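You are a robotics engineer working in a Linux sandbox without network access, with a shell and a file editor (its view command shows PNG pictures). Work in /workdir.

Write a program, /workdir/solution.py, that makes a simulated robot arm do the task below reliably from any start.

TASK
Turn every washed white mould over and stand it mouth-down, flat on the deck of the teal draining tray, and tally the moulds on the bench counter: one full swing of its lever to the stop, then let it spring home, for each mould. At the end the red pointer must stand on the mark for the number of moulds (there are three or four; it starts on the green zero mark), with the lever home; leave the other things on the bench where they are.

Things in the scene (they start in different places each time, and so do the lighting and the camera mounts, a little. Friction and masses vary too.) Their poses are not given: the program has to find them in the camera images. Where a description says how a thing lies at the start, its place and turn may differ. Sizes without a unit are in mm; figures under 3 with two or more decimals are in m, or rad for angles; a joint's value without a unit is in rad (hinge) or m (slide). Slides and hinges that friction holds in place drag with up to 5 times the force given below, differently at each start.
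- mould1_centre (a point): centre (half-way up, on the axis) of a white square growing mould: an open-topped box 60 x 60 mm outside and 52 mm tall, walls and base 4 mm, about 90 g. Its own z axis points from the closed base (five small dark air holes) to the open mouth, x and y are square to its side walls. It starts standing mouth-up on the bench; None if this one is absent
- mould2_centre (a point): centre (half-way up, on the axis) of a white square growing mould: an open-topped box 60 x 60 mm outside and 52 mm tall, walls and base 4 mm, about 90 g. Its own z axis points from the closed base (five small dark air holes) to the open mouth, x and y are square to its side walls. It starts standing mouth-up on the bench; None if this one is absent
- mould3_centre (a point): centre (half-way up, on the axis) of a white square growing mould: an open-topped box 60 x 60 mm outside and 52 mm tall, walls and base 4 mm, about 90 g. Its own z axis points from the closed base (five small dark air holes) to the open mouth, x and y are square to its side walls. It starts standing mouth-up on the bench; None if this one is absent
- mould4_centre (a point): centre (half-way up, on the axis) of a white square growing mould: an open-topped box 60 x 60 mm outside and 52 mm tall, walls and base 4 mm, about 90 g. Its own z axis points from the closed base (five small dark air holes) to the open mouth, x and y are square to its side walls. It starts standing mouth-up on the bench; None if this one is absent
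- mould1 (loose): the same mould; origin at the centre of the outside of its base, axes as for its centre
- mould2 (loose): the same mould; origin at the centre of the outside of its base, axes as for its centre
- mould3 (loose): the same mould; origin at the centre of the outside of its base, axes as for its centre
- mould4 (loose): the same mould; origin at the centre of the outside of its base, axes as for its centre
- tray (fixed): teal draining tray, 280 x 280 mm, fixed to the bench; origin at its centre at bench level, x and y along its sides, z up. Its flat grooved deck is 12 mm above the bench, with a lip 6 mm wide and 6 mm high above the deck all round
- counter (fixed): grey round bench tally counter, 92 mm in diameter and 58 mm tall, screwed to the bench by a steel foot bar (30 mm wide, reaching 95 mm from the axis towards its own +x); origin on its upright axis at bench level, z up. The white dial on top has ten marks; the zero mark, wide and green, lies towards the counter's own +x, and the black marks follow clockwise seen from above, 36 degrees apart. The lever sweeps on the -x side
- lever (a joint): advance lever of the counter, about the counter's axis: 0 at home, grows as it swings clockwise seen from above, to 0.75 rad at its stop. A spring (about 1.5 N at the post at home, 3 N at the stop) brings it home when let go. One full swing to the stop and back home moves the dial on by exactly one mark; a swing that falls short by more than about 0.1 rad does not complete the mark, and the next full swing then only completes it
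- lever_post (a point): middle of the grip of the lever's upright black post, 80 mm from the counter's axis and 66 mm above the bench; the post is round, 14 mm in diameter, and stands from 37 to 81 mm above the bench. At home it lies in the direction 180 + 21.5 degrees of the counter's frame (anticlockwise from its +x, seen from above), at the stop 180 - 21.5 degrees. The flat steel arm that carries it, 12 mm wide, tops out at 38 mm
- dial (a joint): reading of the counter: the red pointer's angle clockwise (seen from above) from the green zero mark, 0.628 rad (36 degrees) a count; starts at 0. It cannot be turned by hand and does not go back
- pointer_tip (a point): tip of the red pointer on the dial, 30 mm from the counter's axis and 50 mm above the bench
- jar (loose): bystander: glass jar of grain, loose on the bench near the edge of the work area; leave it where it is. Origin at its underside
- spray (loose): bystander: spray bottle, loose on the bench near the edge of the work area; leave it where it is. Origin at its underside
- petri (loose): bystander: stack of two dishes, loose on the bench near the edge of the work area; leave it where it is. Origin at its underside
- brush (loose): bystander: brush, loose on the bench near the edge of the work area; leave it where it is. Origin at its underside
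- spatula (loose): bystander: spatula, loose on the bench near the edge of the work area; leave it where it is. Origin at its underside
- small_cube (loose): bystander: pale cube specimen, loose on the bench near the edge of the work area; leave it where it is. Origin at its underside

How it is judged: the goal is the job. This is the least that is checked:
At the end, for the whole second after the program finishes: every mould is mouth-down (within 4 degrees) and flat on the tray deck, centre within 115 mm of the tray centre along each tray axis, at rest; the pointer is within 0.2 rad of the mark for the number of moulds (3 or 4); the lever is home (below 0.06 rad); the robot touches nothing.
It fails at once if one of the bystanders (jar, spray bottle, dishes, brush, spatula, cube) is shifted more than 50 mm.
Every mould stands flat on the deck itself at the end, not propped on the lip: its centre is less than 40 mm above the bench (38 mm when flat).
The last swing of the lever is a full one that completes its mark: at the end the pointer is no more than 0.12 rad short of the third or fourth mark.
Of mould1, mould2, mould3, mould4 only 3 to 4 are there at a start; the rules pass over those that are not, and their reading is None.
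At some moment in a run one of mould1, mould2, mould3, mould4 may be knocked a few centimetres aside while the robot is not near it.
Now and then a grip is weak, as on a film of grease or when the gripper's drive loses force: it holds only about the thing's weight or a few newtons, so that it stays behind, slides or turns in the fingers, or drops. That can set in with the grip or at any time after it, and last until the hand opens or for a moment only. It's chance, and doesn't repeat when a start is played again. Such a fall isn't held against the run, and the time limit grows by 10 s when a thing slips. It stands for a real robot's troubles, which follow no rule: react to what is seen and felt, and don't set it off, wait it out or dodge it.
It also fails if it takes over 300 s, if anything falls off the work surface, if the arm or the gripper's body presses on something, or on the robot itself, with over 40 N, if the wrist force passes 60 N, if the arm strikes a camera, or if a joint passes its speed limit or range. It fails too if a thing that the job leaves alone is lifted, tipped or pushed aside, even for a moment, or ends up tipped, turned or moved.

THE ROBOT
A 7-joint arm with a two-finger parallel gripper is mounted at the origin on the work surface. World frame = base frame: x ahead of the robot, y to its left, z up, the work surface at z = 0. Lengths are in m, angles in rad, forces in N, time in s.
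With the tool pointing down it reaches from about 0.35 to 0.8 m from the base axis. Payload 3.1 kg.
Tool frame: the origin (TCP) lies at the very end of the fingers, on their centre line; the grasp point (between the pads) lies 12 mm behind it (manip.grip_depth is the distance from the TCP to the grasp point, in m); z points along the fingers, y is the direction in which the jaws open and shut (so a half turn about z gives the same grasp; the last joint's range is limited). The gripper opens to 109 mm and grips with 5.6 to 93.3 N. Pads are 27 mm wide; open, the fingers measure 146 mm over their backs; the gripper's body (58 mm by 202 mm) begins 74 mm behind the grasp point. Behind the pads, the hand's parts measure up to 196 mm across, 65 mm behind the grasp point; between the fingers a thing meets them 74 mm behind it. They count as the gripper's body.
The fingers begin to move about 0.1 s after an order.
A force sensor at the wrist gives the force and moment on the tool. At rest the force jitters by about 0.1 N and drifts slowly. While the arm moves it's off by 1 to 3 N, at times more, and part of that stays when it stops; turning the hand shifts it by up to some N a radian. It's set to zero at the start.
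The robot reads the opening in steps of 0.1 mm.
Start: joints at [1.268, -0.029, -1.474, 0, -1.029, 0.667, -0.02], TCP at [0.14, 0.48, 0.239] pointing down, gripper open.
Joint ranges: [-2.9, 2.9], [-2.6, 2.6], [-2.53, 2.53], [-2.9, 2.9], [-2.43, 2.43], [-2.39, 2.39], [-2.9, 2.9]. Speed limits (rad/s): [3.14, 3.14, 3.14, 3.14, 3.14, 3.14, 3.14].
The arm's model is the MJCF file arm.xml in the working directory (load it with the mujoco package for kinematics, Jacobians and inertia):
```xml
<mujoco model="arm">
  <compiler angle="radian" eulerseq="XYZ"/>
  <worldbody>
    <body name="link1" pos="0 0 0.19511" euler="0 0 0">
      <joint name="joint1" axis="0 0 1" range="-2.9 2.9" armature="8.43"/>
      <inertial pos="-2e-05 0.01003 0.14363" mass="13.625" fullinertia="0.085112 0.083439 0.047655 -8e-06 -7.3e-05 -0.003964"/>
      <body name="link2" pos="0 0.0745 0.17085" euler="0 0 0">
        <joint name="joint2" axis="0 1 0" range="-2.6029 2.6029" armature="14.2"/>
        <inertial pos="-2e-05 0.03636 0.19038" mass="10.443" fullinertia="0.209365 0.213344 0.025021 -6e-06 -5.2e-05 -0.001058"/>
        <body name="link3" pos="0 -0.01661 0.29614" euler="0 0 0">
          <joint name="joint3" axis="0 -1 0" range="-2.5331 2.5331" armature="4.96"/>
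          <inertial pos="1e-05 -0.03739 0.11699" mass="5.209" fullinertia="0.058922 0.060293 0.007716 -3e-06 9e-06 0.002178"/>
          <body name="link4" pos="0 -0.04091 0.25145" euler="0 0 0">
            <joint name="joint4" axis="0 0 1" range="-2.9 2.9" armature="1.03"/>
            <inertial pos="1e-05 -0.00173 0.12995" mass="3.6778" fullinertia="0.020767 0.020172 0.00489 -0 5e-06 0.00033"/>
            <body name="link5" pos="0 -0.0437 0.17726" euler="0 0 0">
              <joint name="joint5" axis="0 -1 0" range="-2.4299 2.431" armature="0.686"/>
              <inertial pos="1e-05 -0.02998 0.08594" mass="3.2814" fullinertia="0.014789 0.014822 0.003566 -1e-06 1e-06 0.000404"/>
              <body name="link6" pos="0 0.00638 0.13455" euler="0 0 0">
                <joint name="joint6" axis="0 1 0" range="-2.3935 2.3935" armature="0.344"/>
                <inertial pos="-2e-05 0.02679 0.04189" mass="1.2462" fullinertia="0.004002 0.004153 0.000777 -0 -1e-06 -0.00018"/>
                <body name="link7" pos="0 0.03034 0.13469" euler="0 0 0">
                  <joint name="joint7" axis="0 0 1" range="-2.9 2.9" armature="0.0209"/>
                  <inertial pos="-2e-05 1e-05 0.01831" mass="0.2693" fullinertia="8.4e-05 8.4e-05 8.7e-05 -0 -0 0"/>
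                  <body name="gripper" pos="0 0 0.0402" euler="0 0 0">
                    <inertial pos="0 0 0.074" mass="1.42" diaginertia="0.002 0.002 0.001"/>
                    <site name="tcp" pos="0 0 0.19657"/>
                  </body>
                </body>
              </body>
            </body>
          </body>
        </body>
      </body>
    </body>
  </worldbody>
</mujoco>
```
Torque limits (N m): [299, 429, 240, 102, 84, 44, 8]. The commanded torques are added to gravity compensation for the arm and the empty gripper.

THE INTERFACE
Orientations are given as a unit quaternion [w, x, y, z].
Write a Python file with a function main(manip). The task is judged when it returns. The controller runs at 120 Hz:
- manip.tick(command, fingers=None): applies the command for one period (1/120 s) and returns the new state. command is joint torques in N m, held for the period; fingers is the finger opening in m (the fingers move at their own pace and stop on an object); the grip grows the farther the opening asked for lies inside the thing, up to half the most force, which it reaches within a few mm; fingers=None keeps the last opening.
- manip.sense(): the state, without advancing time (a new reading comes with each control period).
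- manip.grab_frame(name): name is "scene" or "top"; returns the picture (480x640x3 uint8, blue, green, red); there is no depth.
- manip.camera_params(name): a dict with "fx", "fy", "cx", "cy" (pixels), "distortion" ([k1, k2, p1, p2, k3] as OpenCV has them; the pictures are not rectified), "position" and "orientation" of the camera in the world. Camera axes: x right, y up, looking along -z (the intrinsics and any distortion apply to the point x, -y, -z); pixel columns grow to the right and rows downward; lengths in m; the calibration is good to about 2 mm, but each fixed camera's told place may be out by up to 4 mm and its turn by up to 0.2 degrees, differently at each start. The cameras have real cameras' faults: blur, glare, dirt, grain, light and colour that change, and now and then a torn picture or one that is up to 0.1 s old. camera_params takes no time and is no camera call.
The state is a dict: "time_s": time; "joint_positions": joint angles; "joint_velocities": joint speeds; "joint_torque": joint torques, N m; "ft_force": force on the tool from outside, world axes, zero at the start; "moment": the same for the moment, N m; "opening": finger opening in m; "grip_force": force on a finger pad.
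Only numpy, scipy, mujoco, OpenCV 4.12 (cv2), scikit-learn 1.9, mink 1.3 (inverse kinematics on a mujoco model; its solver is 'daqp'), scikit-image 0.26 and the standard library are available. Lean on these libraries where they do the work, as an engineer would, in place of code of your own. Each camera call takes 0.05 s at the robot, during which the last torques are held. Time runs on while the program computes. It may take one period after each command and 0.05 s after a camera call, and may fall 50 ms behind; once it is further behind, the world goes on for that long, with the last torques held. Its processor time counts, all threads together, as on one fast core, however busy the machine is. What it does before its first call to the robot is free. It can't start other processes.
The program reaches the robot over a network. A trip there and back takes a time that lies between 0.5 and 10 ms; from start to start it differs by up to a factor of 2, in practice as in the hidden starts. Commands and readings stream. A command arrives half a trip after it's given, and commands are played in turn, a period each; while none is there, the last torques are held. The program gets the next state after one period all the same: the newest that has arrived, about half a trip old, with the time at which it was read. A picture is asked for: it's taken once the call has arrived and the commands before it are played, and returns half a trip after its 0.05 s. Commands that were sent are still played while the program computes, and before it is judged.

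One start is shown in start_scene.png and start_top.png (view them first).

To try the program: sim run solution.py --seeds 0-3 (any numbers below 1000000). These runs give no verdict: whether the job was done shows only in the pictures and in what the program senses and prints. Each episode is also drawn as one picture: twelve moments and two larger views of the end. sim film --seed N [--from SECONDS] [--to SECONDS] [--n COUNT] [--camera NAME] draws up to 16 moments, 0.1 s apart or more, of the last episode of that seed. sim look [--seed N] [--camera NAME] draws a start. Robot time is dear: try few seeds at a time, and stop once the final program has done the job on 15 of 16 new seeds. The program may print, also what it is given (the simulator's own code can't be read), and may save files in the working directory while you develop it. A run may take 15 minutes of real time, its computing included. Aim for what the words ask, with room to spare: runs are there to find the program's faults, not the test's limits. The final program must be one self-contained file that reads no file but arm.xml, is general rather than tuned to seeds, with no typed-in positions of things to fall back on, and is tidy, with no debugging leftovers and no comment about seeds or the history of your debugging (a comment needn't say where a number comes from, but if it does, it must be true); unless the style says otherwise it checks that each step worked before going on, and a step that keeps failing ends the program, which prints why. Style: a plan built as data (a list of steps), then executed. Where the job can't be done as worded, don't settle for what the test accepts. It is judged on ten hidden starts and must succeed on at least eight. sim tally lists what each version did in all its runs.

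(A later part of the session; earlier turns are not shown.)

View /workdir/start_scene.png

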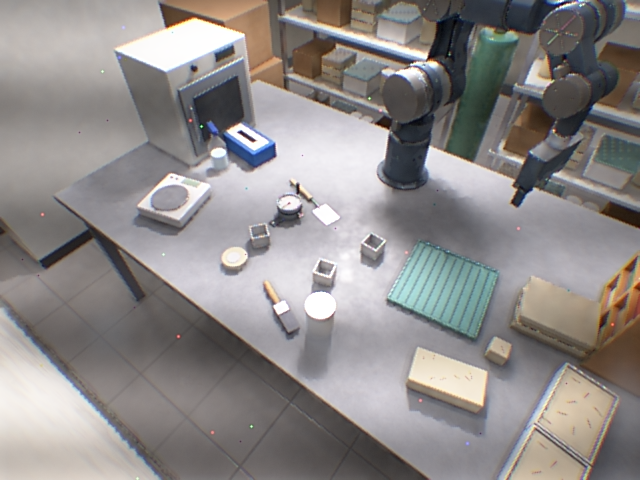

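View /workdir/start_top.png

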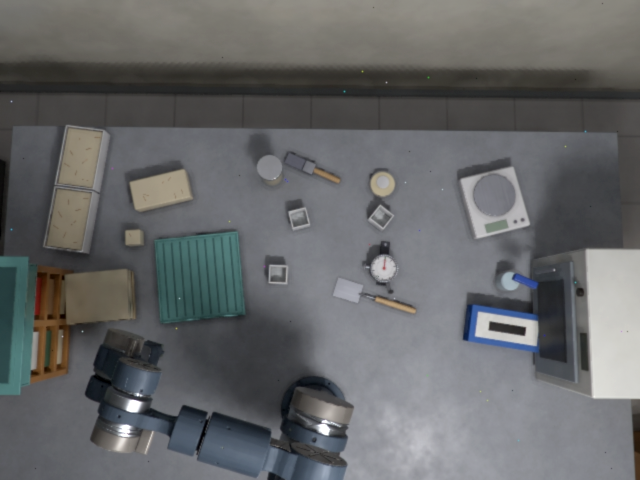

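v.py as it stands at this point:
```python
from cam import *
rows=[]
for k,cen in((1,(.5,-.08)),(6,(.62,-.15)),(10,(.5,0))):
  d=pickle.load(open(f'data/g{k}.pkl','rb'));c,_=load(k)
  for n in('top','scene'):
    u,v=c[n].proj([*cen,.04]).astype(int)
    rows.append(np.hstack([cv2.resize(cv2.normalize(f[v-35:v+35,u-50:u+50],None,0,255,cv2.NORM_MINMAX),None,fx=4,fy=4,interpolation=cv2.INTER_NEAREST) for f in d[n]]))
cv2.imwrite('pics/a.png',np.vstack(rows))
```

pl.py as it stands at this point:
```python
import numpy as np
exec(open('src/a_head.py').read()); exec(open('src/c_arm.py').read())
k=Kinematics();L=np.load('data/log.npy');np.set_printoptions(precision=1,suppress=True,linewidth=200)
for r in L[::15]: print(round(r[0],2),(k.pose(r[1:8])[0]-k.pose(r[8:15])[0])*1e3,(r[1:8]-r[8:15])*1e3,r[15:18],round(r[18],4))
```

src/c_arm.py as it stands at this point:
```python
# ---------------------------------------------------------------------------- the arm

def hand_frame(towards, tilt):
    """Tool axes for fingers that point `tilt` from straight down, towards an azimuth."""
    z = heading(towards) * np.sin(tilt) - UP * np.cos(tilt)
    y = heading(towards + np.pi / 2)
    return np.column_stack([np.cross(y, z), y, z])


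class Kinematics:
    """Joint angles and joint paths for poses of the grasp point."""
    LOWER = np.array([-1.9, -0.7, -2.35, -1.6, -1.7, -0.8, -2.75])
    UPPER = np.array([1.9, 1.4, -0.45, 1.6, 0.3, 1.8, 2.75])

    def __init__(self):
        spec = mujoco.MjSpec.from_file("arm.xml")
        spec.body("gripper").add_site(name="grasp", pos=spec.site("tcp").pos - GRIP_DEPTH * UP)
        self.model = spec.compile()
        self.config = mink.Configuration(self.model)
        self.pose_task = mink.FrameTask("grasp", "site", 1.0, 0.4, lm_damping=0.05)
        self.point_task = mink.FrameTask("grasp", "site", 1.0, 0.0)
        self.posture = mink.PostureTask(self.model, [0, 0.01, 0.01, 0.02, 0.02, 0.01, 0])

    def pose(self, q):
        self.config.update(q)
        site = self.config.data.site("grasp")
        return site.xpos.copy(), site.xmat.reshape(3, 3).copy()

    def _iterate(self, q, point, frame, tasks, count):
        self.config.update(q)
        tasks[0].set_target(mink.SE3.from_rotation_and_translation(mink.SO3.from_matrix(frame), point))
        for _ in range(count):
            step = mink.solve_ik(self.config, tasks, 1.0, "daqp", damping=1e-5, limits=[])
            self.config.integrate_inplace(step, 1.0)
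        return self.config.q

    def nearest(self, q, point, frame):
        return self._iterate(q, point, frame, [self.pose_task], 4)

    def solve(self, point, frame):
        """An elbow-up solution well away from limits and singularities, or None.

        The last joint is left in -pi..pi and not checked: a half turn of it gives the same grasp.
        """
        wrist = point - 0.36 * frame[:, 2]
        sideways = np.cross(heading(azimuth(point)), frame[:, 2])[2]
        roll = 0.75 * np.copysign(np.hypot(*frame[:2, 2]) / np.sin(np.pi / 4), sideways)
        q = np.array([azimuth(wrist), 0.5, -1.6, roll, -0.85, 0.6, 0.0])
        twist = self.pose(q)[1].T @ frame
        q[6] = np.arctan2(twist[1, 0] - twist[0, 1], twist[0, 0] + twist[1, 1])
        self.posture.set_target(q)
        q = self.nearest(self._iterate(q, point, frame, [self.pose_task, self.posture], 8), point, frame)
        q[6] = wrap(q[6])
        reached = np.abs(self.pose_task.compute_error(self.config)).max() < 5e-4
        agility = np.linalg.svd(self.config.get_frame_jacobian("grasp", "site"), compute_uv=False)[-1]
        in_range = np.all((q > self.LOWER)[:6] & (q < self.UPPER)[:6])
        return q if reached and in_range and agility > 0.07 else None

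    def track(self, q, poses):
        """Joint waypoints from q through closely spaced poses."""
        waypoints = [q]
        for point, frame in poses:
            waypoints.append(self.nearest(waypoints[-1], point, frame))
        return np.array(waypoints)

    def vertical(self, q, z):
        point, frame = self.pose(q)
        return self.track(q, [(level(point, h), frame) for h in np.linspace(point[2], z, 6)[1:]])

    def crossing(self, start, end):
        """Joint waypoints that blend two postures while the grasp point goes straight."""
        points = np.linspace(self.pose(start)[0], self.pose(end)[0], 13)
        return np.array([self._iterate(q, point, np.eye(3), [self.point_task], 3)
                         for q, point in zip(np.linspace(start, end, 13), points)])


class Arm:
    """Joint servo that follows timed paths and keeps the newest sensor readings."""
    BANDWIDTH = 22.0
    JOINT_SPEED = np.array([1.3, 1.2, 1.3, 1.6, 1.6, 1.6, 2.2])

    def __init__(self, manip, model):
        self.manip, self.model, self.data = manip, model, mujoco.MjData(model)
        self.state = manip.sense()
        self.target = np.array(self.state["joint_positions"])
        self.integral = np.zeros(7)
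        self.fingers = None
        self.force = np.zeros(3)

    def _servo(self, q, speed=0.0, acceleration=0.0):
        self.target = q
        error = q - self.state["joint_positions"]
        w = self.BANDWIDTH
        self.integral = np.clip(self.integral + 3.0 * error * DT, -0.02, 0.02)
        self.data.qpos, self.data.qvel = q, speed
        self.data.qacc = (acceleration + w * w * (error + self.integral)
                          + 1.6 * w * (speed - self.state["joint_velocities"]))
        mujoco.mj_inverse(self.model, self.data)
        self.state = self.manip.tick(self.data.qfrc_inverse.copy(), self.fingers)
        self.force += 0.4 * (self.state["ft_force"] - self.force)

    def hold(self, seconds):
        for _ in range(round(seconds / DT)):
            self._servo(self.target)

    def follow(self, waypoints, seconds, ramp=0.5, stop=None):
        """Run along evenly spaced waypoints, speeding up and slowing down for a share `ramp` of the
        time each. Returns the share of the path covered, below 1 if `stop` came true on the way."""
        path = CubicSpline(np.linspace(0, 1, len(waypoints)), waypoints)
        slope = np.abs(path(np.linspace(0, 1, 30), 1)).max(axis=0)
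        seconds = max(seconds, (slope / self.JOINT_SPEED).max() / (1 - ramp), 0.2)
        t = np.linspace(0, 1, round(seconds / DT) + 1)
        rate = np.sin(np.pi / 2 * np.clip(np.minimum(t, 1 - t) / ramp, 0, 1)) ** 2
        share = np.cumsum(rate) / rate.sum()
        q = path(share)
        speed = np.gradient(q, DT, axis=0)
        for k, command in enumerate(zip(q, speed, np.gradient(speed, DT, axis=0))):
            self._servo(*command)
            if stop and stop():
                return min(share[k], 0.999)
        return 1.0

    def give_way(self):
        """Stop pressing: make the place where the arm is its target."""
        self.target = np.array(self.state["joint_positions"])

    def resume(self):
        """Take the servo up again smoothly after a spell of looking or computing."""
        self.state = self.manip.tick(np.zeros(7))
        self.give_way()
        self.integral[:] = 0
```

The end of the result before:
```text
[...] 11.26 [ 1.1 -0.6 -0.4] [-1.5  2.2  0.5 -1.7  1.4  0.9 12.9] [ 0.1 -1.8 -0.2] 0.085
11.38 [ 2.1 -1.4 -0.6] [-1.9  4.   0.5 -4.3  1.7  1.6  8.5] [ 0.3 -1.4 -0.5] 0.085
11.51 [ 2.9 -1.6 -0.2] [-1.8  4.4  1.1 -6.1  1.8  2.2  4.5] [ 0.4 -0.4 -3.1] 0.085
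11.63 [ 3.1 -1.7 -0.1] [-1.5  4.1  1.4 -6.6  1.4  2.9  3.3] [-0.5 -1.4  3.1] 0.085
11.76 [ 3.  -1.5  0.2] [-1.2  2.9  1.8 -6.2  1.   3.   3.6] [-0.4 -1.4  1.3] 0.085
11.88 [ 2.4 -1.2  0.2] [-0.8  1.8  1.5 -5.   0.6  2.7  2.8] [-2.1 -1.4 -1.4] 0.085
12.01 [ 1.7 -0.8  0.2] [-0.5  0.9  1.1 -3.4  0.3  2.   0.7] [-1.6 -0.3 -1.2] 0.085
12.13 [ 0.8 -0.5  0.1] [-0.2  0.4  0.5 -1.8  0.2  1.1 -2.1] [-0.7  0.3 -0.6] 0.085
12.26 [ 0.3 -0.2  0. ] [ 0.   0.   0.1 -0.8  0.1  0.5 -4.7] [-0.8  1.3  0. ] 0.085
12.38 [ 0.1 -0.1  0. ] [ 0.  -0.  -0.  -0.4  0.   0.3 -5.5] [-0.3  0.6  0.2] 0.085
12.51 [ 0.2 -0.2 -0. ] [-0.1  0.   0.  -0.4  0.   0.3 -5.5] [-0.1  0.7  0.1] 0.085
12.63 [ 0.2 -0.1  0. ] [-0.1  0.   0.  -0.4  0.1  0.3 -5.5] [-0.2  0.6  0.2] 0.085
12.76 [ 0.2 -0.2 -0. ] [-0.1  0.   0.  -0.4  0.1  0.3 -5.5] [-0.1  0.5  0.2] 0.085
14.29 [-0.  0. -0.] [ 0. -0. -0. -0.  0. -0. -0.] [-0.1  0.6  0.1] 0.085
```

```bash
cd /workdir; cat > src/b_vision.py <<'E'
# ---------------------------------------------------------------------------- vision

# Pictures are resampled onto level planes, on this grid over the area in front of the robot.
CELL = 0.002
GRID_ORIGIN = np.array([0.16, -0.62])
GRID = GRID_ORIGIN + CELL * np.moveaxis(np.indices((380, 620)), 0, -1)


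class Camera:
    def __init__(self, params):
        self.focal = np.array([params["fx"], params["fy"]])
        self.centre = np.array([params["cx"], params["cy"]])
        self.distortion = params["distortion"]
        self.position = np.array(params["position"], float)
        self.axes = Rotation.from_quat(params["orientation"], scalar_first=True).as_matrix() * [1, -1, -1]
        self.picture = None

    def project(self, points):
        """Pixel coordinates of an array of points of any shape (much faster than cv2.projectPoints)."""
        local = (points - self.position) @ self.axes
        x, y = local[..., 0] / local[..., 2], local[..., 1] / local[..., 2]
        k1, k2, p1, p2, k3 = self.distortion
        r2 = x * x + y * y
        gain = 1 + r2 * (k1 + r2 * (k2 + r2 * k3))
        bent = [x * gain + 2 * p1 * x * y + p2 * (r2 + 2 * x * x),
                y * gain + 2 * p2 * x * y + p1 * (r2 + 2 * y * y)]
        return np.stack(bent, axis=-1) * self.focal + self.centre

    def plane(self, z):
        """Logarithm of the colours on the grid, for things at height z."""
        pixels = self.project(np.dstack([GRID, np.full(GRID.shape[:2], z)])).astype(np.float32)
        colours = cv2.remap(self.picture, pixels, None, cv2.INTER_CUBIC, borderMode=cv2.BORDER_REPLICATE)
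        return np.log(np.maximum(colours, 0) + 15)

    def brightness(self, z):
        return cv2.transform(self.plane(z), np.full((1, 3), 1 / 3))


def blur(image, metres):
    return cv2.GaussianBlur(image, (0, 0), metres / CELL)


def sample(image, xy):
    return ndimage.map_coordinates(image, np.moveaxis((xy - GRID_ORIGIN) / CELL, -1, 0), order=1, mode="nearest")


def shifted(image, offset):
    """The map whose value at each place is that of `image` at the place plus `offset`."""
    move = np.array([[1, 0, -offset[1] / CELL], [0, 1, -offset[0] / CELL]])
    return cv2.warpAffine(image, move, image.shape[::-1], borderMode=cv2.BORDER_REPLICATE)


def peak(score):
    return np.unravel_index(np.argmax(score), score.shape)


def within(xy, radius):
    return np.hypot(GRID[..., 0] - xy[0], GRID[..., 1] - xy[1]) < radius


def blobs(mask, least_area):
    """(centre, yaw of the long side, half sizes) of the boxes round a mask's blobs, largest first."""
    mask = cv2.morphologyEx(mask.astype(np.uint8), cv2.MORPH_OPEN, np.ones((4, 4), np.uint8))
    contours = cv2.findContours(mask, cv2.RETR_EXTERNAL, cv2.CHAIN_APPROX_SIMPLE)[0]
    boxes = []
    for contour in sorted(contours, key=cv2.contourArea, reverse=True):
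        if cv2.contourArea(contour) * CELL ** 2 > least_area:
            corners = GRID_ORIGIN + CELL * cv2.boxPoints(cv2.minAreaRect(contour))[:, ::-1]
            short, long = sorted(np.diff(corners[:3], axis=0), key=np.linalg.norm)
            boxes.append((corners.mean(axis=0), azimuth(long), np.linalg.norm([long, short], axis=1) / 2))
    return boxes


def find_tray(camera):
    colours = blur(camera.plane(LIP_Z), 0.003)
    teal = colours[..., 1] - colours[..., 2]
    bench, tray = np.percentile(teal, [50, 96])
    for xy, yaw, half in blobs(teal > bench + 0.4 * (tray - bench), 0.05):
        if np.abs(half - TRAY_HALF).max() < 0.012:
            return Tray(xy, yaw)
    raise StepFailed("the tray is not to be seen")


def redness(colours):
    """High for red, not for orange or grey."""
    blue, green, red = cv2.split(colours - np.median(colours[::4, ::4], axis=(0, 1)))
    return blur(red - green - np.abs(green - blue), 0.0015)


def fit_pointer(red, xy):
    """Hub position and direction of the counter's pointer, from a guess of the former."""
    hub, shaft = circle(np.zeros(2), 0.003), np.linspace(0.008, 0.026, 10)[:, None]

    def misfit(p):
        return -sample(red, p[:2] + hub).mean() - sample(red, p[:2] + shaft * heading(p[2])[:2]).mean()

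    angle = min(np.radians(np.arange(0, 360, 5)), key=lambda a: misfit(np.r_[xy, a]))
    best = polish(misfit, np.r_[xy, angle], [0.002, 0.002, 0.1])[0]
    return best[:2], best[2]


def polish(cost, guess, steps):
    """Local minimum of `cost` and its value; `steps` are the scales of the unknowns."""
    n = len(guess)
    result = optimize.minimize(lambda u: cost(guess + u * steps), np.zeros(n), method="Nelder-Mead",
                               options={"initial_simplex": np.eye(n + 1, n), "xatol": 0.1, "fatol": 1.0})
    return guess + result.x * steps, result.fun


def find_counter(camera):
    """The counter is a red hub amid a disc that is brighter than its rim; the pointer is on zero."""
    red, bright = redness(camera.plane(DIAL_Z)), blur(camera.brightness(DIAL_Z), 0.002)
    disc = np.mean([np.tanh((shifted(bright, 0.026 * d) - shifted(bright, 0.048 * d)) / 0.15)
                    for d in circle(np.zeros(2), 1.0)[::2]], axis=0)
    score = np.maximum(disc, 0) ** 2 * blur(red, 0.002)
    if disc[peak(score)] < 0.5:
        raise StepFailed("the counter is not to be seen")
    return Counter(*fit_pointer(red, GRID[peak(score)]))


def read_counter(camera, counter):
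    """The pointer's reading in marks, from -1 to 9."""
    angle = fit_pointer(redness(camera.plane(DIAL_Z)), counter.xy)[1]
    return ((counter.yaw - angle) / MARK + 1) % 10 - 1


def find_disc(cameras, radius, z, excluded):
    """Centre of the level disc whose edge shows best in all cameras."""
    score = 0.0
    for camera in cameras:
        gx, gy = np.gradient(blur(camera.brightness(z), 0.0015))
        xx, xy, yy = (blur(a, 0.002) for a in (gx * gx, gx * gy, gy * gy))
        cos2, sin2 = np.array([xx - yy, 2 * xy]) / (xx + yy + 1.5e-4)
        for dx, dy in circle(np.zeros(2), 1.0).tolist():
            score += shifted((dx * dx - dy * dy) * cos2 + 2 * dx * dy * sin2, (radius * dx, radius * dy))
    return GRID[peak(np.where(excluded, -np.inf, score))]


def find_clutter(cameras, counter):
    """Points on the counter, the jar, the dishes and whatever is of wood or cream colour."""
    elsewhere = within(counter.xy, 0.08)
    shapes = [(circle(counter.xy, COUNTER_RADIUS), COUNTER_Z),
              (circle(counter.post(0.0)[0], POST_RADIUS), POST_Z),
              (circle(find_disc(cameras, JAR_RADIUS, JAR_Z, elsewhere), JAR_RADIUS), JAR_Z)]
    dishes = find_disc(cameras, DISH_RADIUS, DISH_Z, elsewhere)
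    shapes.append((circle(dishes, DISH_RADIUS), DISH_Z))
    colours = blur(cameras[0].plane(HANDLE_Z), 0.002)
    warm = colours[..., 2] - colours[..., 0]
    for xy, yaw, half in blobs((warm - np.median(warm) > 0.2) & ~elsewhere & ~within(dishes, 0.055), 6e-4):
        if half[1] < 0.016 < half[0] / 2:
            # A tool's handle. Its grey head hardly shows, so room is left for one at either end.
            shapes.append((rectangle(xy, yaw, half + [TOOL_HEAD[0], 0]), HANDLE_Z))
            for end in (-1, 1):
                head = xy + end * (half[0] + TOOL_HEAD[0] / 2) * heading(yaw)[:2]
                shapes.append((rectangle(head, yaw, np.array(TOOL_HEAD) / 2), TOOL_HEAD_Z))
        else:
            shapes.append((rectangle(xy, yaw, half), CLUTTER_Z))
    return np.vstack([prism_points(*shape) for shape in shapes])


def square_maps(bright):
    """For every place, how well a mould's bright rim fits there, and the yaw at which it does."""
    yaws = np.radians(np.arange(0, 90, 7.5))
    rims = []
    for yaw in yaws:
        rim = 0.0
        for normal in heading(np.array([yaw, yaw + np.pi / 2]))[:, :2]:
            stroke = np.zeros((25, 25), np.float32)
            tip = np.round(16 * 10 * np.array([normal[0], -normal[1]])).astype(int)
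            cv2.line(stroke, 16 * 12 - tip, 16 * 12 + tip, 1.0, shift=4)
            line = cv2.filter2D(bright, -1, stroke / stroke.sum())
            beside = np.maximum(shifted(line, 0.007 * normal), shifted(line, -0.007 * normal))
            ridge = np.tanh((line - beside) / 0.08)
            rim = rim + (shifted(ridge, 0.028 * normal) + shifted(ridge, -0.028 * normal)) / 4
        rims.append(rim)
    return np.max(rims, axis=0), yaws[np.argmax(rims, axis=0)]


def peaks(score, count, spacing=0.055):
    score, found = score.copy(), []
    for _ in range(count):
        found.append(peak(score))
        score[within(GRID[found[-1]], spacing)] = -np.inf
    return found


E
sed -i 's/^CLUTTER_Z, HANDLE_Z, TOOL_HEAD = .*/DISH_RADIUS, DISH_Z = 0.044, 0.030\nHANDLE_Z, TOOL_HEAD, TOOL_HEAD_Z = 0.022, (0.115, 0.050), 0.020\nCLUTTER_Z = 0.055/' src/a_head.py
cat > p2.py <<'E'
import pickle,time
for f in('a_head','b_vision'):exec(open(f'src/{f}.py').read())
np.set_printoptions(precision=3,suppress=True,linewidth=200)
ims=[]
for k in range(12):
    d=pickle.load(open(f'data/g{k}.pkl','rb'));t=time.time()
    cs=[Camera(d['cam'][n]) for n in('top','scene')]
    for c,n in zip(cs,('top','scene')):c.picture=np.median(d[n],0).astype(np.float32)
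    M=[square_maps(blur(c.brightness(.052),.001)) for c in cs]
    P=peaks(M[0][0],6)
    off=np.moveaxis(np.indices((25,25))-12,0,-1)*CELL
    S=sum(sample(M[1][0],GRID[p]+off) for p in P[:3]);o=off[peak(S)]
    sc=shifted(M[1][0],o);sc=cv2.dilate(sc,np.ones((3,3)));P=peaks(M[0][0]+sc,6)
    print(k,o,np.array([M[0][0][p] for p in P]),np.array([sc[p] for p in P]))
    cs[0].position[:2]+=o/2;cs[1].position[:2]-=o/2
    tr=find_tray(cs[0]);ct=find_counter(cs[0]);cl=find_clutter(cs,ct);print('   ',tr,ct,len(cl),round(time.time()-t,2))
    im=cs[0].picture.astype(np.uint8);im=cv2.resize(im,None,fx=2,fy=2,interpolation=cv2.INTER_CUBIC)
    def dr(P,c):
        for u in cs[0].project(P): im[int(np.clip(u[1]*2+1,0,959)),int(np.clip(u[0]*2+1,0,1279))]=c
    dr(cl,(0,0,255));dr(prism_points(rectangle(tr.xy,tr.yaw,[.14,.14]),.018),(0,255,255))
    ims.append(im[260:700,260:960])
cv2.imwrite('pics/a.png',np.vstack([np.hstack(ims[i:i+3]) for i in(0,3,6,9)]))
E
OMP_NUM_THREADS=1 python p2.py
```

View /workdir/pics/a.png

```text
0 [-0.01  -0.002] [0.991 0.985 0.998 0.99  0.119 0.229] [0.952 0.939 0.91  0.894 0.669 0.429]
    Tray(xy=array([0.549, 0.214]), yaw=np.float64(2.944197226239997)) Counter(xy=array([ 0.555, -0.395]), yaw=np.float64(6.2246135378422345)) 3142 1.17
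1 [ 0.01  -0.006] [0.989 0.982 0.986 0.93  0.324 0.265] [0.997 0.949 0.938 0.984 0.38  0.37 ]
    Tray(xy=array([0.447, 0.326]), yaw=np.float64(0.18079928737947162)) Counter(xy=array([ 0.461, -0.274]), yaw=np.float64(0.01719851019592251)) 3124 1.15
2 [-0.006  0.008] [0.999 0.995 1.    0.261 0.404 0.244] [0.944 0.859 0.828 0.441 0.285 0.442]
    Tray(xy=array([0.452, 0.277]), yaw=np.float64(1.7063240033520701)) Counter(xy=array([ 0.489, -0.345]), yaw=np.float64(6.22405660286054)) 2493 1.16
3 [0.002 0.006] [0.993 0.989 0.996 0.997 0.407 0.278] [0.897 0.867 0.769 0.698 0.38  0.336]
    Tray(xy=array([0.443, 0.273]), yaw=np.float64(1.6052653936668673)) Counter(xy=array([ 0.597, -0.295]), yaw=np.float64(6.1645944972290465)) 3143 1.16
4 [0.004 0.002] [0.996 0.997 0.997 0.998 0.34  0.329] [0.993 0.991 0.983 0.976 0.417 0.368]
    Tray(xy=array([0.426, 0.36 ]), yaw=np.float64(0.1669699656168456)) Counter(xy=array([ 0.562, -0.318]), yaw=np.float64(0.4713487035318678)) 3241 1.15
5 [ 0.002 -0.002] [0.997 0.994 0.998 0.934 0.217 0.395] [0.994 0.951 0.942 0.975 0.428 0.223]
    Tray(xy=array([0.515, 0.311]), yaw=np.float64(1.4601390594873642)) Counter(xy=array([ 0.441, -0.44 ]), yaw=np.float64(6.051666160529437)) 2836 1.2
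6 [0.006 0.004] [0.999 0.991 0.994 0.382 0.274 0.333] [0.997 0.971 0.946 0.334 0.34  0.258]
    Tray(xy=array([0.514, 0.243]), yaw=np.float64(3.092612447882268)) Counter(xy=array([ 0.523, -0.444]), yaw=np.float64(6.0442232072331805)) 3137 1.02
7 [-0.002  0.002] [0.998 0.999 0.997 0.992 0.409 0.335] [0.956 0.932 0.899 0.737 0.291 0.27 ]
    Tray(xy=array([0.421, 0.259]), yaw=np.float64(3.0324393616638217)) Counter(xy=array([ 0.464, -0.402]), yaw=np.float64(0.19809796730385398)) 3162 0.92
8 [0.004 0.002] [0.997 0.996 0.938 0.911 0.251 0.276] [0.986 0.863 0.772 0.784 0.253 0.228]
    Tray(xy=array([0.492, 0.289]), yaw=np.float64(0.11527645205960564)) Counter(xy=array([ 0.509, -0.394]), yaw=np.float64(5.9558089772574245)) 3178 1.16
9 [-0.004  0.004] [ 0.983  0.995  0.989  0.255  0.272 -0.025] [0.995 0.957 0.955 0.392 0.309 0.558]
    Tray(xy=array([0.46 , 0.289]), yaw=np.float64(1.5964317179648129)) Counter(xy=array([ 0.472, -0.423]), yaw=np.float64(6.178870635901156)) 2428 0.96
10 [0.006 0.004] [0.985 0.936 0.928 0.993 0.336 0.272] [0.97  0.965 0.957 0.856 0.261 0.277]
    Tray(xy=array([0.45 , 0.338]), yaw=np.float64(2.997666935860755)) Counter(xy=array([ 0.637, -0.289]), yaw=np.float64(0.5316582293813324)) 2978 0.92
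11 [0.006 0.   ] [0.974 0.983 0.989 0.928 0.324 0.177] [0.987 0.928 0.886 0.909 0.36  0.378]
    Tray(xy=array([0.393, 0.323]), yaw=np.float64(1.5226409178950062)) Counter(xy=array([ 0.595, -0.281]), yaw=np.float64(-0.025117035382795017)) 1998 0.95
```

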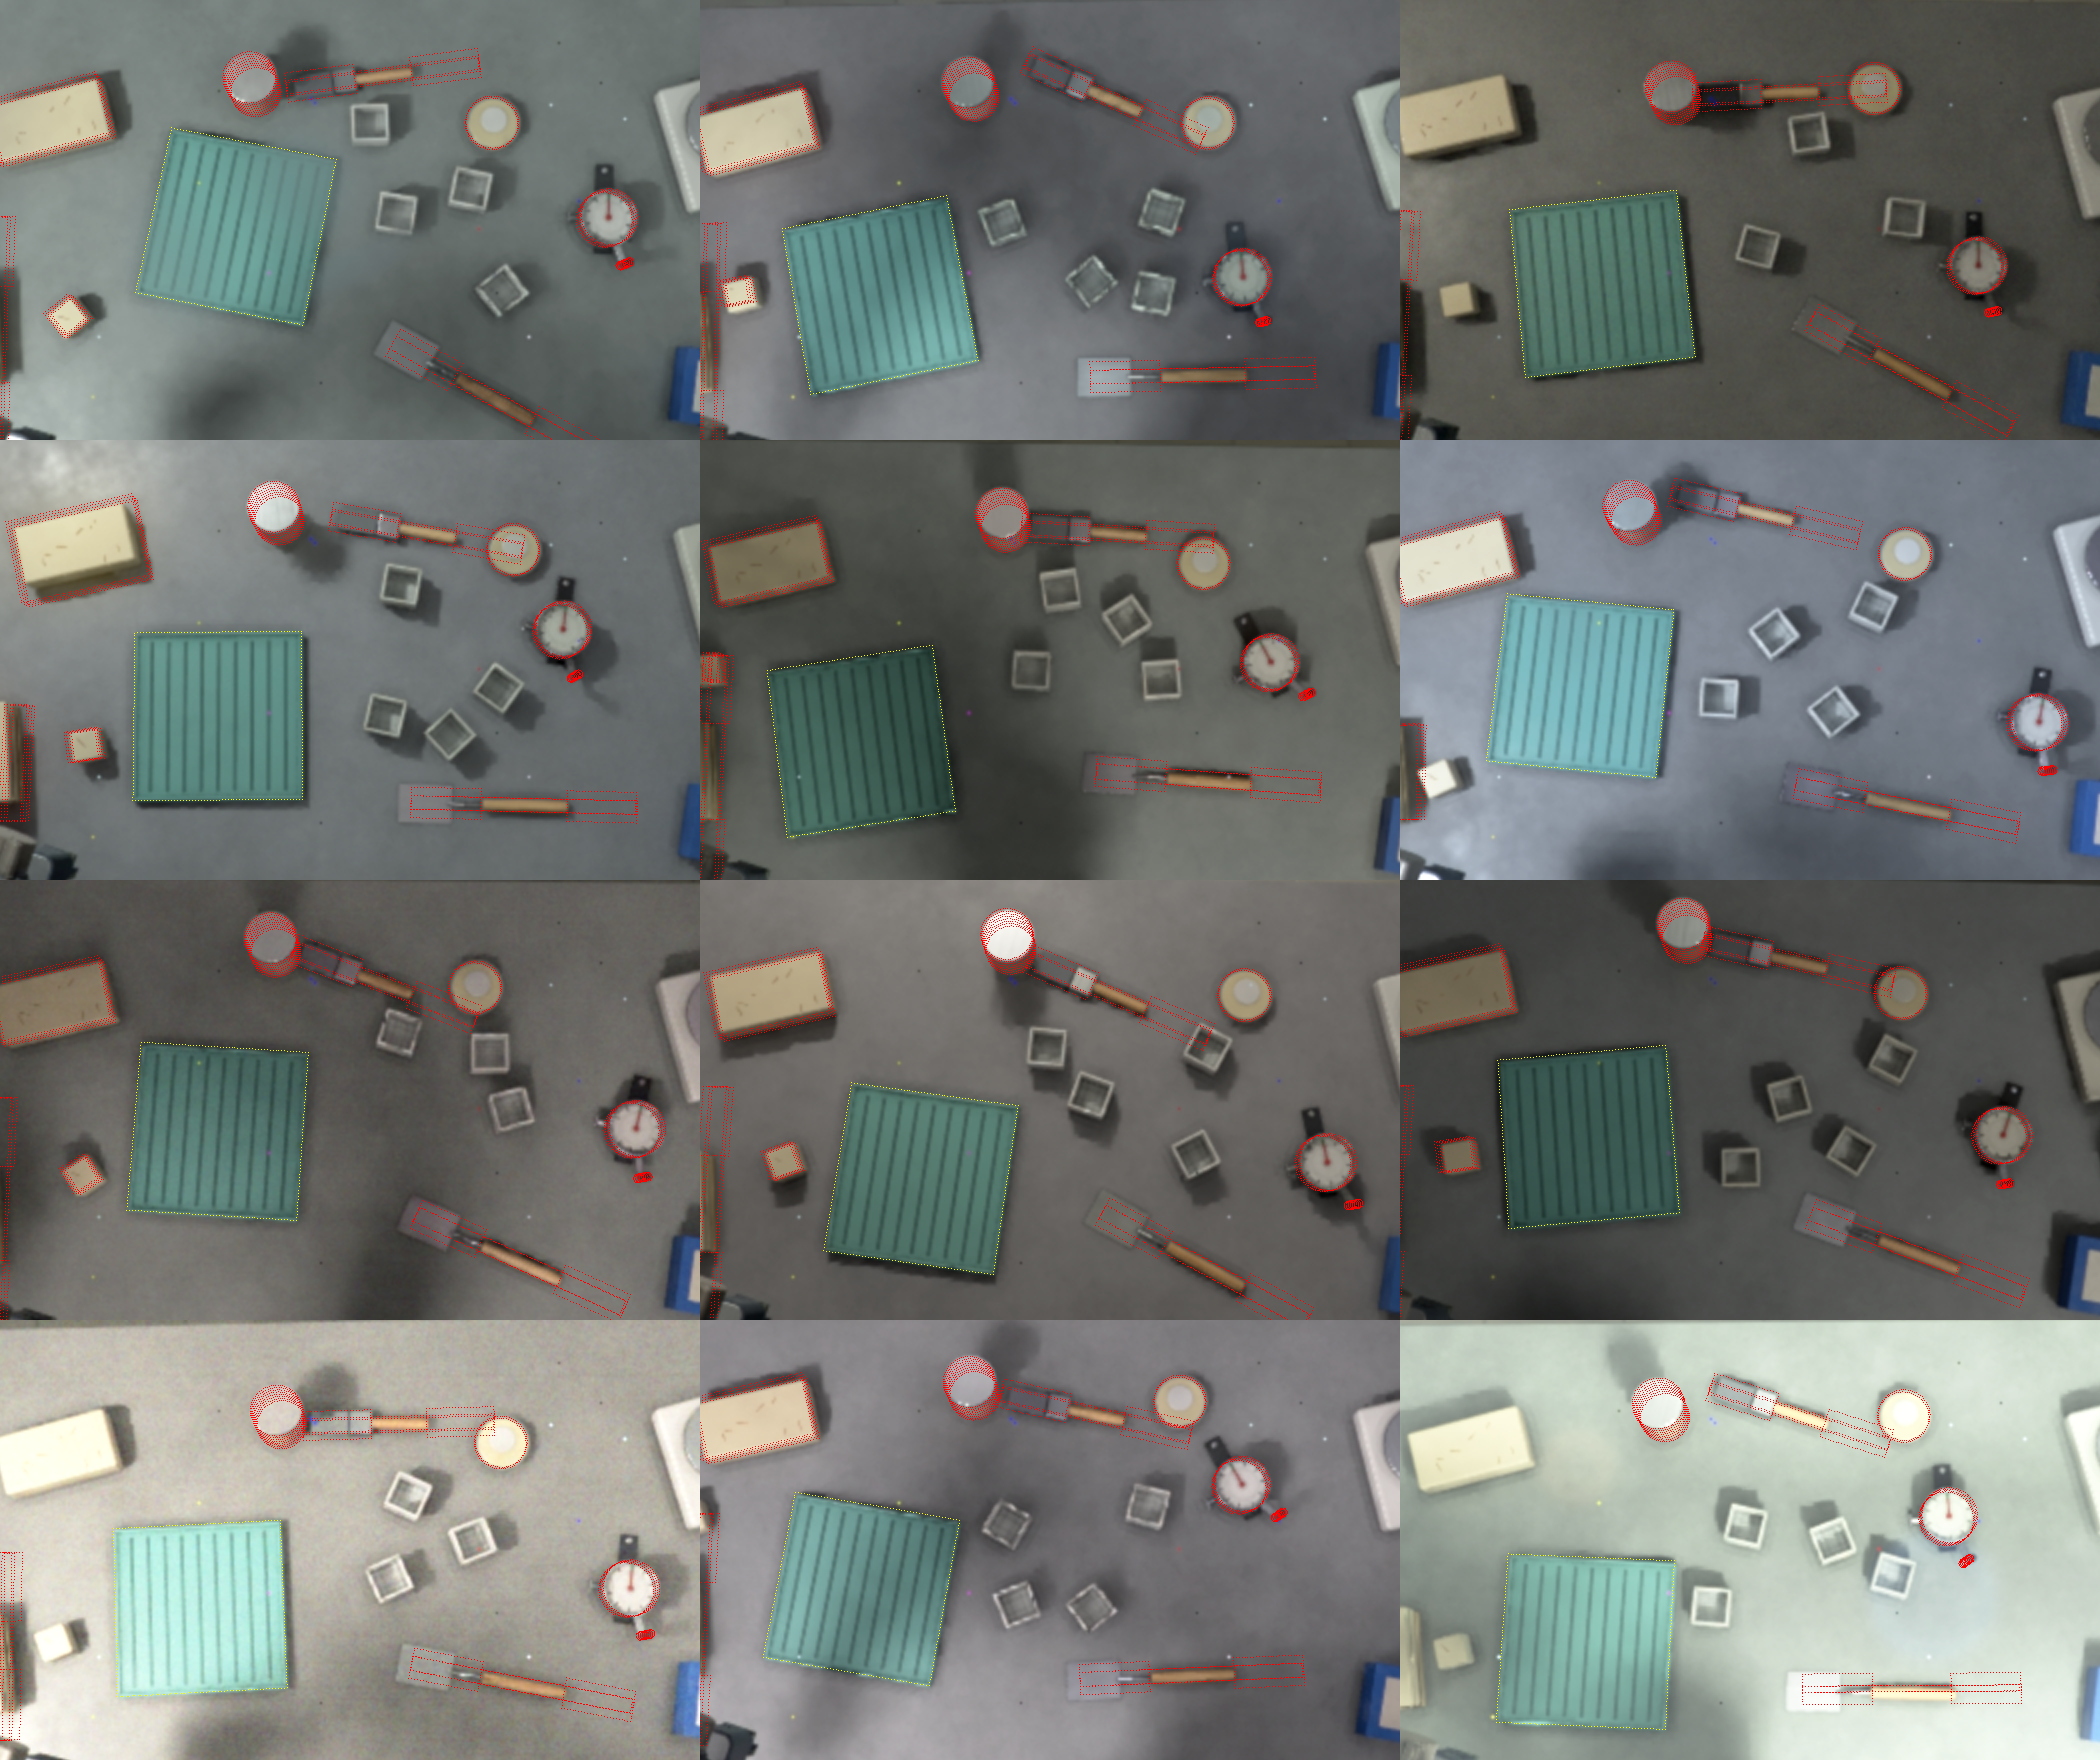

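```bash
cd /workdir; cat > src/d_steps.py <<'E'
# ---------------------------------------------------------------------------- steps

def check_hold(arm, width):
    if width and abs(arm.state["opening"] - width) > 0.012:
        raise StepFailed(f"the mould slipped (fingers {1000 * arm.state['opening']:.0f} mm apart)")


def slide(robot, z, speed, ramp=0.5, stop=None):
    """Move straight up or down; True if `stop` cut the move short."""
    start = robot.kin.pose(robot.arm.target)[0][2]
    seconds = abs(z - start) / speed / (1 - ramp)
    return robot.arm.follow(robot.kin.vertical(robot.arm.target, z), seconds, ramp, stop) < 1


@dataclass
class Travel:
    """Cross to a posture, with the fingers set to `opening` or holding something `width` wide."""
    posture: np.ndarray
    opening: float = None
    width: float = None

    def run(self, robot):
        arm = robot.arm
        arm.fingers = self.opening or arm.fingers
        arm.follow(robot.kin.crossing(arm.target, self.posture), 1.0, 0.35, lambda: check_hold(arm, self.width))


@dataclass
class Descend:
    """Lower the open fingers round something whose top is at `top`, and expect to touch nothing."""
    z: float
    top: float

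    def run(self, robot):
        arm = robot.arm
        slide(robot, self.top + 0.025, 0.2)
        arm.hold(0.15)
        free = arm.force.copy()
        if slide(robot, self.z, 0.05, 0.2, lambda: np.linalg.norm(arm.force - free) > 8):
            arm.give_way()
            raise StepFailed("the fingers came down on something")
        arm.hold(0.1)


@dataclass
class Grip:
    width: float

    def run(self, robot):
        arm = robot.arm
        arm.fingers = self.width - 0.025
        arm.hold(0.65)
        if abs(arm.state["opening"] - self.width) > 0.01:
            raise StepFailed(f"no proper grip (fingers {1000 * arm.state['opening']:.0f} mm apart)")


@dataclass
class Rise:
    z: float
    width: float = None

    def run(self, robot):
        slide(robot, self.z, 0.22, stop=lambda: check_hold(robot.arm, self.width))


@dataclass
class SetDown:
    """Lower the mould until it is felt to touch, which is expected with the grasp point at `z`."""
    z: float
    width: float
    result: Mould

    def run(self, robot):
        arm = robot.arm
        slide(robot, self.z + 0.028, 0.2, stop=lambda: check_hold(arm, self.width))
        arm.hold(0.15)
        free = arm.force[2]
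        touched = slide(robot, self.z - 0.018, 0.025, 0.08,
                        lambda: check_hold(arm, self.width) or arm.force[2] - free > 4.5)
        arm.give_way()
        arm.hold(0.1)
        miss = robot.kin.pose(arm.target)[0][2] - self.z
        robot.eyes.expect(self.result, trusted=touched and abs(miss) < 0.008)


@dataclass
class Release:
    opening: float

    def run(self, robot):
        robot.arm.fingers = self.opening
        robot.arm.hold(0.45)
        if robot.arm.state["opening"] < self.opening - 0.004:
            raise StepFailed("the fingers did not open")


@dataclass
class Swing:
    """Push the lever's post round with the inside of a finger until the stop is felt."""
    counter: Counter

    def run(self, robot):
        arm, kin = robot.arm, robot.kin
        z = kin.pose(arm.target)[0][2]
        flipped = kin.pose(arm.target)[1][:, 1] @ heading(self.counter.post(0.0)[1]) < 0

        def arc(start, end):
            return kin.track(arm.target, [lever_pose(self.counter, swing, z, flipped)
                                          for swing in np.linspace(start, end, 9)[1:]])

        near, beyond = LEVER_SWING - 0.2, LEVER_SWING + 0.3
        push, free = heading(self.counter.post(LEVER_SWING)[1]), arm.force.copy()

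        def blocked():
            return (free - arm.force) @ push > 11

        if arm.follow(arc(-LEVER_SLACK, near), 1.4, 0.3, blocked) < 1:
            arm.give_way()
            raise StepFailed("the lever stuck short of its stop")
        share = arm.follow(arc(near, beyond), 2.2, 0.08, blocked)
        arm.give_way()
        arm.hold(0.3)
        if share == 1:
            raise StepFailed("the lever's stop was not felt")
        # Ease off, so that the finger leaves the post against the spring alone.
        stop = near + share * (beyond - near)
        arm.follow(arc(stop, stop - 0.12), 0.4)


E
cat > src/e_plan.py <<'E'
# ---------------------------------------------------------------------------- planning

CARRY_Z = 0.15  # height of the grasp point between one place and the next
QUARTER = np.pi / 2
PICK_TILTS = np.radians([45, 35, 55])
PICK_OPENINGS = (0.092, 0.080)
PLACE_OPENING = 0.080
GRIP_OFFSET = 0.008  # of the grasp point from a mould's centre, upwards and towards the hand
AMPLE_ROOM, LEAST_ROOM = 0.014, 0.005
TRAY_SLOTS = 0.06 * np.array([[1, 1], [1, -1], [-1, 1], [-1, -1]])
SPARE_SLOTS = 0.075 * np.array(list(product([-1, -0.5, 0, 0.5, 1], repeat=2)))
LEVER_OPENING, LEVER_GRASP_Z = 0.050, 0.068
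LEVER_LEAD = LEVER_OPENING / 2 - POST_RADIUS  # of the grasp point over the post that it pushes
LEVER_SLACK = LEVER_LEAD / LEVER_RADIUS


def room(obstacles, point, frame, opening):
    """Distance from the hand to the nearest of the obstacle points."""
    local = (obstacles[np.abs(obstacles - point).max(axis=1) < 0.22] - point) @ frame
    local[:, :2] = np.abs(local[:, :2])
    # One quadrant of each part, from corner to corner: finger, slide, body, wrist.
    parts = np.array([[[0, opening / 2, -0.065], [PAD_WIDTH / 2, opening / 2 + FINGER_THICKNESS, GRIP_DEPTH]],
                      [[0, 0, -0.074], [0.020, 0.098, -0.065]],
                      [[0, 0, -0.160], [0.029, 0.101, -0.074]],
                      [[0, 0, -0.300], [0.045, 0.045, -0.160]]])
    gaps = np.maximum(np.maximum(parts[:, :1] - local, local - parts[:, 1:]), 0)
    return np.linalg.norm(gaps, axis=2).min(initial=1.0)


@dataclass
class Station:
    """The hand at a mould: `posture` is the arm's, straight above at carrying height."""
    mould: Mould
    point: np.ndarray
    towards: float
    tilt: float
    opening: float
    posture: np.ndarray
    cost: float

    @property
    def width(self):
        across = self.mould.half[:2] @ np.abs([np.sin(self.towards - self.mould.yaw),
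                                               np.cos(self.towards - self.mould.yaw)])
        return 2 * across


def station(kin, obstacles, mould, towards, tilt, opening):
    """The station for this way of holding a mould, or None if there is no room or reach for it."""
    point = mould.centre + GRIP_OFFSET * (UP - np.sign(tilt) * heading(towards))
    frame = hand_frame(towards, tilt)
    space = min(room(obstacles, point + lift * UP, frame, opening) for lift in (0, 0.04))
    if space < LEAST_ROOM or kin.solve(point, frame) is None:
        return None
    posture = kin.solve(level(point, CARRY_Z), frame)
    if posture is None:
        return None
    cost = (1000 * max(AMPLE_ROOM - space, 0) + 3 * max(abs(posture[2] + 1.45) - 0.5, 0)
            + (1.5 if abs(abs(tilt) - QUARTER / 2) > 0.01 else 0))
    return Station(mould, point, towards, tilt, opening, posture, cost)


def obstacles_for(scene, mould):
    lip = prism_points(rectangle(scene.tray.xy, scene.tray.yaw, [TRAY_HALF - LIP_WIDTH / 2] * 2), LIP_Z - 0.006)
    return np.vstack([scene.clutter, lip] + [mould_points(m) for m in scene.moulds if m is not mould])


def picks(kin, scene, mould, turning):
    """Ways to grip a mould: for a quarter turn towards mouth-down, or just to move it."""
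    obstacles = obstacles_for(scene, mould)
    sides = [0] if turning and mould.stance == "side" else range(4)
    tilts = PICK_TILTS if turning else np.radians([0, 25])
    for side, tilt, opening in product(sides, tilts, PICK_OPENINGS):
        found = station(kin, obstacles, mould, mould.yaw + side * QUARTER, tilt, opening)
        if found:
            yield replace(found, cost=found.cost + 250 * (PICK_OPENINGS[0] - opening))


def places(kin, scene, pick, turning, spots):
    """Ways to set a picked mould down on one of the spots, such that the work can go on from there."""
    obstacles = obstacles_for(scene, pick.mould)
    stance = {"up": "side", "side": "down"}[pick.mould.stance] if turning else pick.mould.stance
    for xy, eighth in product(spots, range(8)):
        on_tray = scene.tray.offset(xy) < TRAY_HALF
        if stance == "down" and not on_tray:
            continue
        towards = scene.tray.yaw + eighth * QUARTER / 2
        yaw = towards if turning else towards + pick.mould.yaw - pick.towards
        result = Mould(xy, yaw, stance, DECK_Z if on_tray else 0.0)
        footprint = np.abs((obstacles - result.centre) @ yawed(yaw))[:, :2] - result.half[:2]
        if footprint.max(axis=1).min() < 0.015:
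            continue
        found = station(kin, obstacles, result, towards, pick.tilt - QUARTER * turning, PLACE_OPENING)
        if not found:
            continue
        found.cost += 0.7 * (eighth % 2) + 3 * (not on_tray)
        if stance != "down":
            onward = station(kin, obstacles, result, yaw, PICK_TILTS[0], PICK_OPENINGS[0])
            if not onward:
                continue
            found.cost += onward.cost
        yield found


def half_turns(kin, *postures):
    """The postures as they are and with the hand half turned, as far as the last joint allows."""
    for extra in (0, np.pi):
        turned = [np.r_[q[:6], wrap(q[6] + extra)] for q in postures]
        if all(abs(q[6]) < kin.UPPER[6] for q in turned):
            yield turned


def crossing_is_clear(kin, obstacles, start, end, opening):
    return all(room(obstacles, *kin.pose(q), opening) > 0.01 for q in kin.crossing(start, end))


def transfer_steps(robot, scene, pick, turning, spots):
    """Steps that take a mould from `pick` to the best place for it, or None."""
    kin, options = robot.kin, []
    for place in places(kin, scene, pick, turning, spots):
        for above_pick, above_place in half_turns(kin, pick.posture, place.posture):
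            swing = np.abs(above_place - above_pick)[:6].max()
            options.append((place.cost + 0.5 * swing + 0.3 * max(abs(above_pick[6]), abs(above_place[6])),
                            place, above_pick, above_place))
    obstacles, width = obstacles_for(scene, pick.mould), pick.width
    for _, place, above_pick, above_place in sorted(options, key=lambda option: option[0]):
        route = [robot.lookout(above_pick), above_pick, above_place, robot.lookout(above_place)]
        if all(crossing_is_clear(kin, obstacles, a, b, pick.opening) for a, b in zip(route, route[1:])):
            return [Travel(above_pick, opening=pick.opening),
                    Descend(pick.point[2], pick.mould.floor + 2 * pick.mould.half[2]),
                    Grip(width),
                    Rise(CARRY_Z, width),
                    Travel(above_place, width=width),
                    SetDown(place.point[2], width, place.mould),
                    Release(place.opening),
                    Rise(CARRY_Z)]
    return None


def lever_pose(counter, swing, z, flipped=False):
    """Hand pose in which a finger holds the post at the given swing."""
    post, push = counter.post(max(swing, 0.0))
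    point = post + (LEVER_LEAD + LEVER_RADIUS * min(swing, 0.0)) * heading(push)[:2]
    return level(point, z), hand_frame(push - QUARTER + np.pi * flipped, 0.0)


@dataclass
class Drain:
    """Goal: so many moulds stand mouth-down on the tray."""
    count: int
    tries = 8

    def met(self, scene):
        return sum(map(scene.drained, scene.moulds)) >= self.count

    def steps(self, robot, scene):
        waiting = [m for m in scene.moulds if not scene.drained(m)]
        options = []
        for mould in waiting:
            # Finish what is begun and clear the tray first; merely moving a mould is the last resort.
            rank = 20 * (mould.stance == "up" and mould.floor == 0)
            for turning in ([False] if mould.stance == "down" else [True, False]):
                detour = 30 * (not turning and mould.stance != "down")
                options += [(rank + detour + pick.cost, pick, turning)
                            for pick in picks(robot.kin, scene, mould, turning)]
        usual = [scene.tray.spot(slot) for slot in TRAY_SLOTS] + scene.spare_spots
        spare = [scene.tray.spot(slot) for slot in SPARE_SLOTS]
        for _, pick, turning in sorted(options, key=lambda option: option[0])[:6]:
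            for spots in (usual, spare):
                steps = transfer_steps(robot, scene, pick, turning, spots)
                if steps:
                    return steps
        raise StepFailed("no mould can be gripped and set down clear of the other things")


@dataclass
class Tally:
    """Goal: the counter's pointer has reached this mark."""
    mark: int
    tries = 3

    def met(self, scene):
        return scene.reading > self.mark - 0.3

    def steps(self, robot, scene):
        posture = robot.kin.solve(*lever_pose(scene.counter, -LEVER_SLACK, CARRY_Z))
        if posture is None:
            raise GiveUp("the lever is out of reach")
        posture[6] = wrap(posture[6], np.pi)
        return [Travel(posture, opening=LEVER_OPENING),
                Descend(LEVER_GRASP_Z, POST_Z),
                Swing(scene.counter),
                Rise(CARRY_Z)]


E
cat > src/f_main.py <<'E'
# ---------------------------------------------------------------------------- the job

class Robot:
    def __init__(self, manip):
        self.kin = Kinematics()
        self.arm = Arm(manip, self.kin.model)
        self.eyes = Eyes(manip, self.arm)
        self.start = self.arm.target.copy()

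    def lookout(self, posture):
        """The start posture hides nothing from the cameras; the last joint may stay as it is."""
        return np.r_[self.start[:6], posture[6]]

    def execute(self, steps):
        """Run the steps up to the first that fails, then get out of the cameras' way."""
        self.arm.resume()
        try:
            for step in steps:
                step.run(self)
        except StepFailed as trouble:
            print(f"{type(step).__name__}: {trouble}")
            self.back_off()
        Travel(self.lookout(self.arm.target)).run(self)
        self.arm.hold(0.15)

    def back_off(self):
        self.arm.hold(0.3)
        if self.kin.pose(self.arm.target)[0][2] < CARRY_Z - 0.001:
            self.arm.fingers = max(self.arm.fingers, self.arm.state["opening"] + 0.012 * (self.arm.state["grip_force"] > 0.5))
            self.arm.hold(0.4)
            Rise(CARRY_Z).run(self)


def build_plan(count):
    """The goals in order. The last one catches a mould that was knocked during the tally."""
    numbers = range(1, count + 1)
    return [Drain(n) for n in numbers] + [Tally(n) for n in numbers] + [Drain(count)]


def pursue(robot, scene, goal):
    for _ in range(goal.tries):
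        if goal.met(scene):
            return scene
        try:
            robot.execute(goal.steps(robot, scene))
        except StepFailed as trouble:
            print(f"{goal}: {trouble}")
        scene = robot.eyes.look(scene)
    if not goal.met(scene):
        raise GiveUp(f"{goal} is still not met after {goal.tries} tries")
    return scene


def main(manip):
    robot = Robot(manip)
    try:
        scene = robot.eyes.survey()
        for goal in build_plan(len(scene.moulds)):
            scene = pursue(robot, scene, goal)
        print(f"done: {len(scene.moulds)} moulds mouth-down on the tray, counter at {scene.reading:.2f}")
    except GiveUp as reason:
        print(f"stopped: {reason}")
E
python - <<'E'
s=open('src/c_arm.py').read()
s=s.replace("        self.model = spec.compile()","        spec.option.gravity = np.zeros(3)  # the robot compensates for it\n        self.model = spec.compile()")
open('src/c_arm.py','w').write(s)
s=open('src/b_vision.py').read()
a=s.index("            # A tool's handle.");b=s.index("        else:\n            shapes.append((rectangle(xy, yaw, half), CLUTTER_Z")
s=s[:a]+'''            # A tool's handle. Its grey head is at the end beyond which the bench is not plain.
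            shapes.append((rectangle(xy, yaw, half), HANDLE_Z))
            ends = np.outer([-1, 1], heading(yaw)[:2])
            busy = np.array([sample(texture, xy + (half[0] + 0.03) * end) for end in ends[:, None]]).ravel()
            for end in ends[busy > busy.max() / 2]:
                head = xy + (half[0] + TOOL_HEAD[0] / 2) * end
                shapes.append((rectangle(head, yaw, np.array(TOOL_HEAD) / 2), TOOL_HEAD_Z))
'''+s[b:]
s=s.replace("    for xy, yaw, half in blobs((warm - np.median(warm) > 0.2)","    texture = blur(np.hypot(*np.gradient(colours[..., 1])), 0.008)\n    for xy, yaw, half in blobs((warm - np.median(warm) > 0.16)")
open('src/b_vision.py','w').write(s)
E
cat > src/x_eyes_blind.py <<'E'
import pickle,os
class Eyes:
    def __init__(s,manip,arm):
        s.manip,s.arm=manip,arm; s.par={n:manip.camera_params(n) for n in('top','scene')}; s.cameras=[Camera(p) for p in s.par.values()]; s.exp=None
        s.k=0
        while os.path.exists(f'data/r{s.k}.pkl'): s.k+=1
        s.rec=[]; print('rec',s.k)
    def snap(s,ms):
        for c,n in zip(s.cameras,s.par): c.picture=np.median([s.manip.grab_frame(n) for _ in range(5)],0).astype(np.float32)
        s.rec.append(dict(pics=[c.picture.astype(np.uint8) for c in s.cameras],truth=[vars(m) for m in ms]))
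        pickle.dump(dict(cam=s.par,rec=s.rec),open(f'data/r{s.k}.pkl','wb'))
    def expect(s,m,trusted): s.exp=m; print('placed',m,trusted,s.arm.state['time_s'])
    def survey(s):
        s.snap([]);cs=s.cameras
        M=[square_maps(blur(c.brightness(.052),.001)) for c in cs];P=[p for p in peaks(M[0][0],4) if M[0][0][p]>.7]
        off=np.moveaxis(np.indices((25,25))-12,0,-1)*CELL
        o=off[peak(sum(sample(M[1][0],GRID[p]+off) for p in P))]
        cs[0].position[:2]+=o/2;cs[1].position[:2]-=o/2
        ct=find_counter(cs[0]);ms=[Mould(GRID[p]+o/2,M[0][1][p],'up',0.) for p in P]
        return Scene(find_tray(cs[0]),ct,find_clutter(cs,ct),ms,0,[m.xy for m in ms])
    def look(s,sc):
        if s.exp: sc.moulds=[m for m in sc.moulds if m is not PICKED[0]]+[s.exp]
        s.exp=None; s.snap(sc.moulds); sc.reading=read_counter(s.cameras[0],sc.counter); print('reading',sc.reading,s.arm.state['time_s']); return sc
PICKED=[0]
_ts=transfer_steps
def transfer_steps(robot,scene,pick,*a):
    PICKED[0]=pick.mould; print('pick',pick.mould,round(pick.tilt,2),pick.opening,round(pick.cost,2),pick.posture.round(2)); return _ts(robot,scene,pick,*a)
E
cat src/[a-f]_*.py src/x_eyes_blind.py > blind.py; sim run blind.py --seeds 1
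```

```text
seed 1: stopped at 65.57 s: the force at the wrist passed 60 N (65.57 s, 2.21 s of it while the program computed)
  peaks (forces smoothed over 0.04 s; joint_speed as a share of its limit): {'wrist_N': 61.8, 'joint_speed': 0.7}
  printed:
    rec 0
    pick Mould(xy=array([ 0.571, -0.145]), yaw=np.float64(1.1780972450961724), stance='up', floor=0.0) 0.79 0.092 0.0 [-0.82  0.47 -1.39  0.7  -0.87  0.78 -2.07]
    placed Mould(xy=array([0.39854549, 0.25634211]), yaw=np.float64(4.893188771201723), stance='side', floor=0.012) True 12.875
    reading -0.0030936749836553146 16.25
    pick Mould(xy=array([0.39854549, 0.25634211]), yaw=np.float64(4.893188771201723), stance='side', floor=0.012) 0.79 0.092 0.0 [ 1.04  0.53 -1.3  -0.51 -0.89  1.02  2.41]
    placed Mould(xy=array([0.39854549, 0.25634211]), yaw=np.float64(1.75159611761193), stance='down', floor=0.012) True 26.2833
    reading 0.015425705603400175 28.8417
    pick Mould(xy=array([ 0.459, -0.025]), yaw=np.float64(0.6544984694978736), stance='up', floor=0.0) 0.79 0.092 0.0 [ 0.24  0.7  -1.05 -0.34 -0.88  1.22  2.66]
    placed Mould(xy=array([0.51658952, 0.27792008]), yaw=np.float64(1.75159611761193), stance='side', floor=0.012) True 39.4667
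    reading -0.00945941373373993 42.0417
    pick Mould(xy=array([0.51658952, 0.27792008]), yaw=np.float64(1.75159611761193), stance='side', floor=0.012) 0.79 0.092 0.0 [-0.11  0.33 -1.57  0.74 -0.87  0.66 -2.  ]
    placed Mould(xy=array([0.51658952, 0.27792008]), yaw=np.float64(4.893188771201723), stance='down', floor=0.012) True 53.6917
    reading 0.01507403881724656 57.0417
    pick Mould(xy=array([ 0.437, -0.127]), yaw=np.float64(1.3089969389957472), stance='up', floor=0.0) 0.79 0.092 0.0 [ 0.34  0.22 -1.69 -0.63 -0.92  0.79  2.25]
seed 1 drawn, picture: /workdir/pics/film_14_1.png
1 run
```

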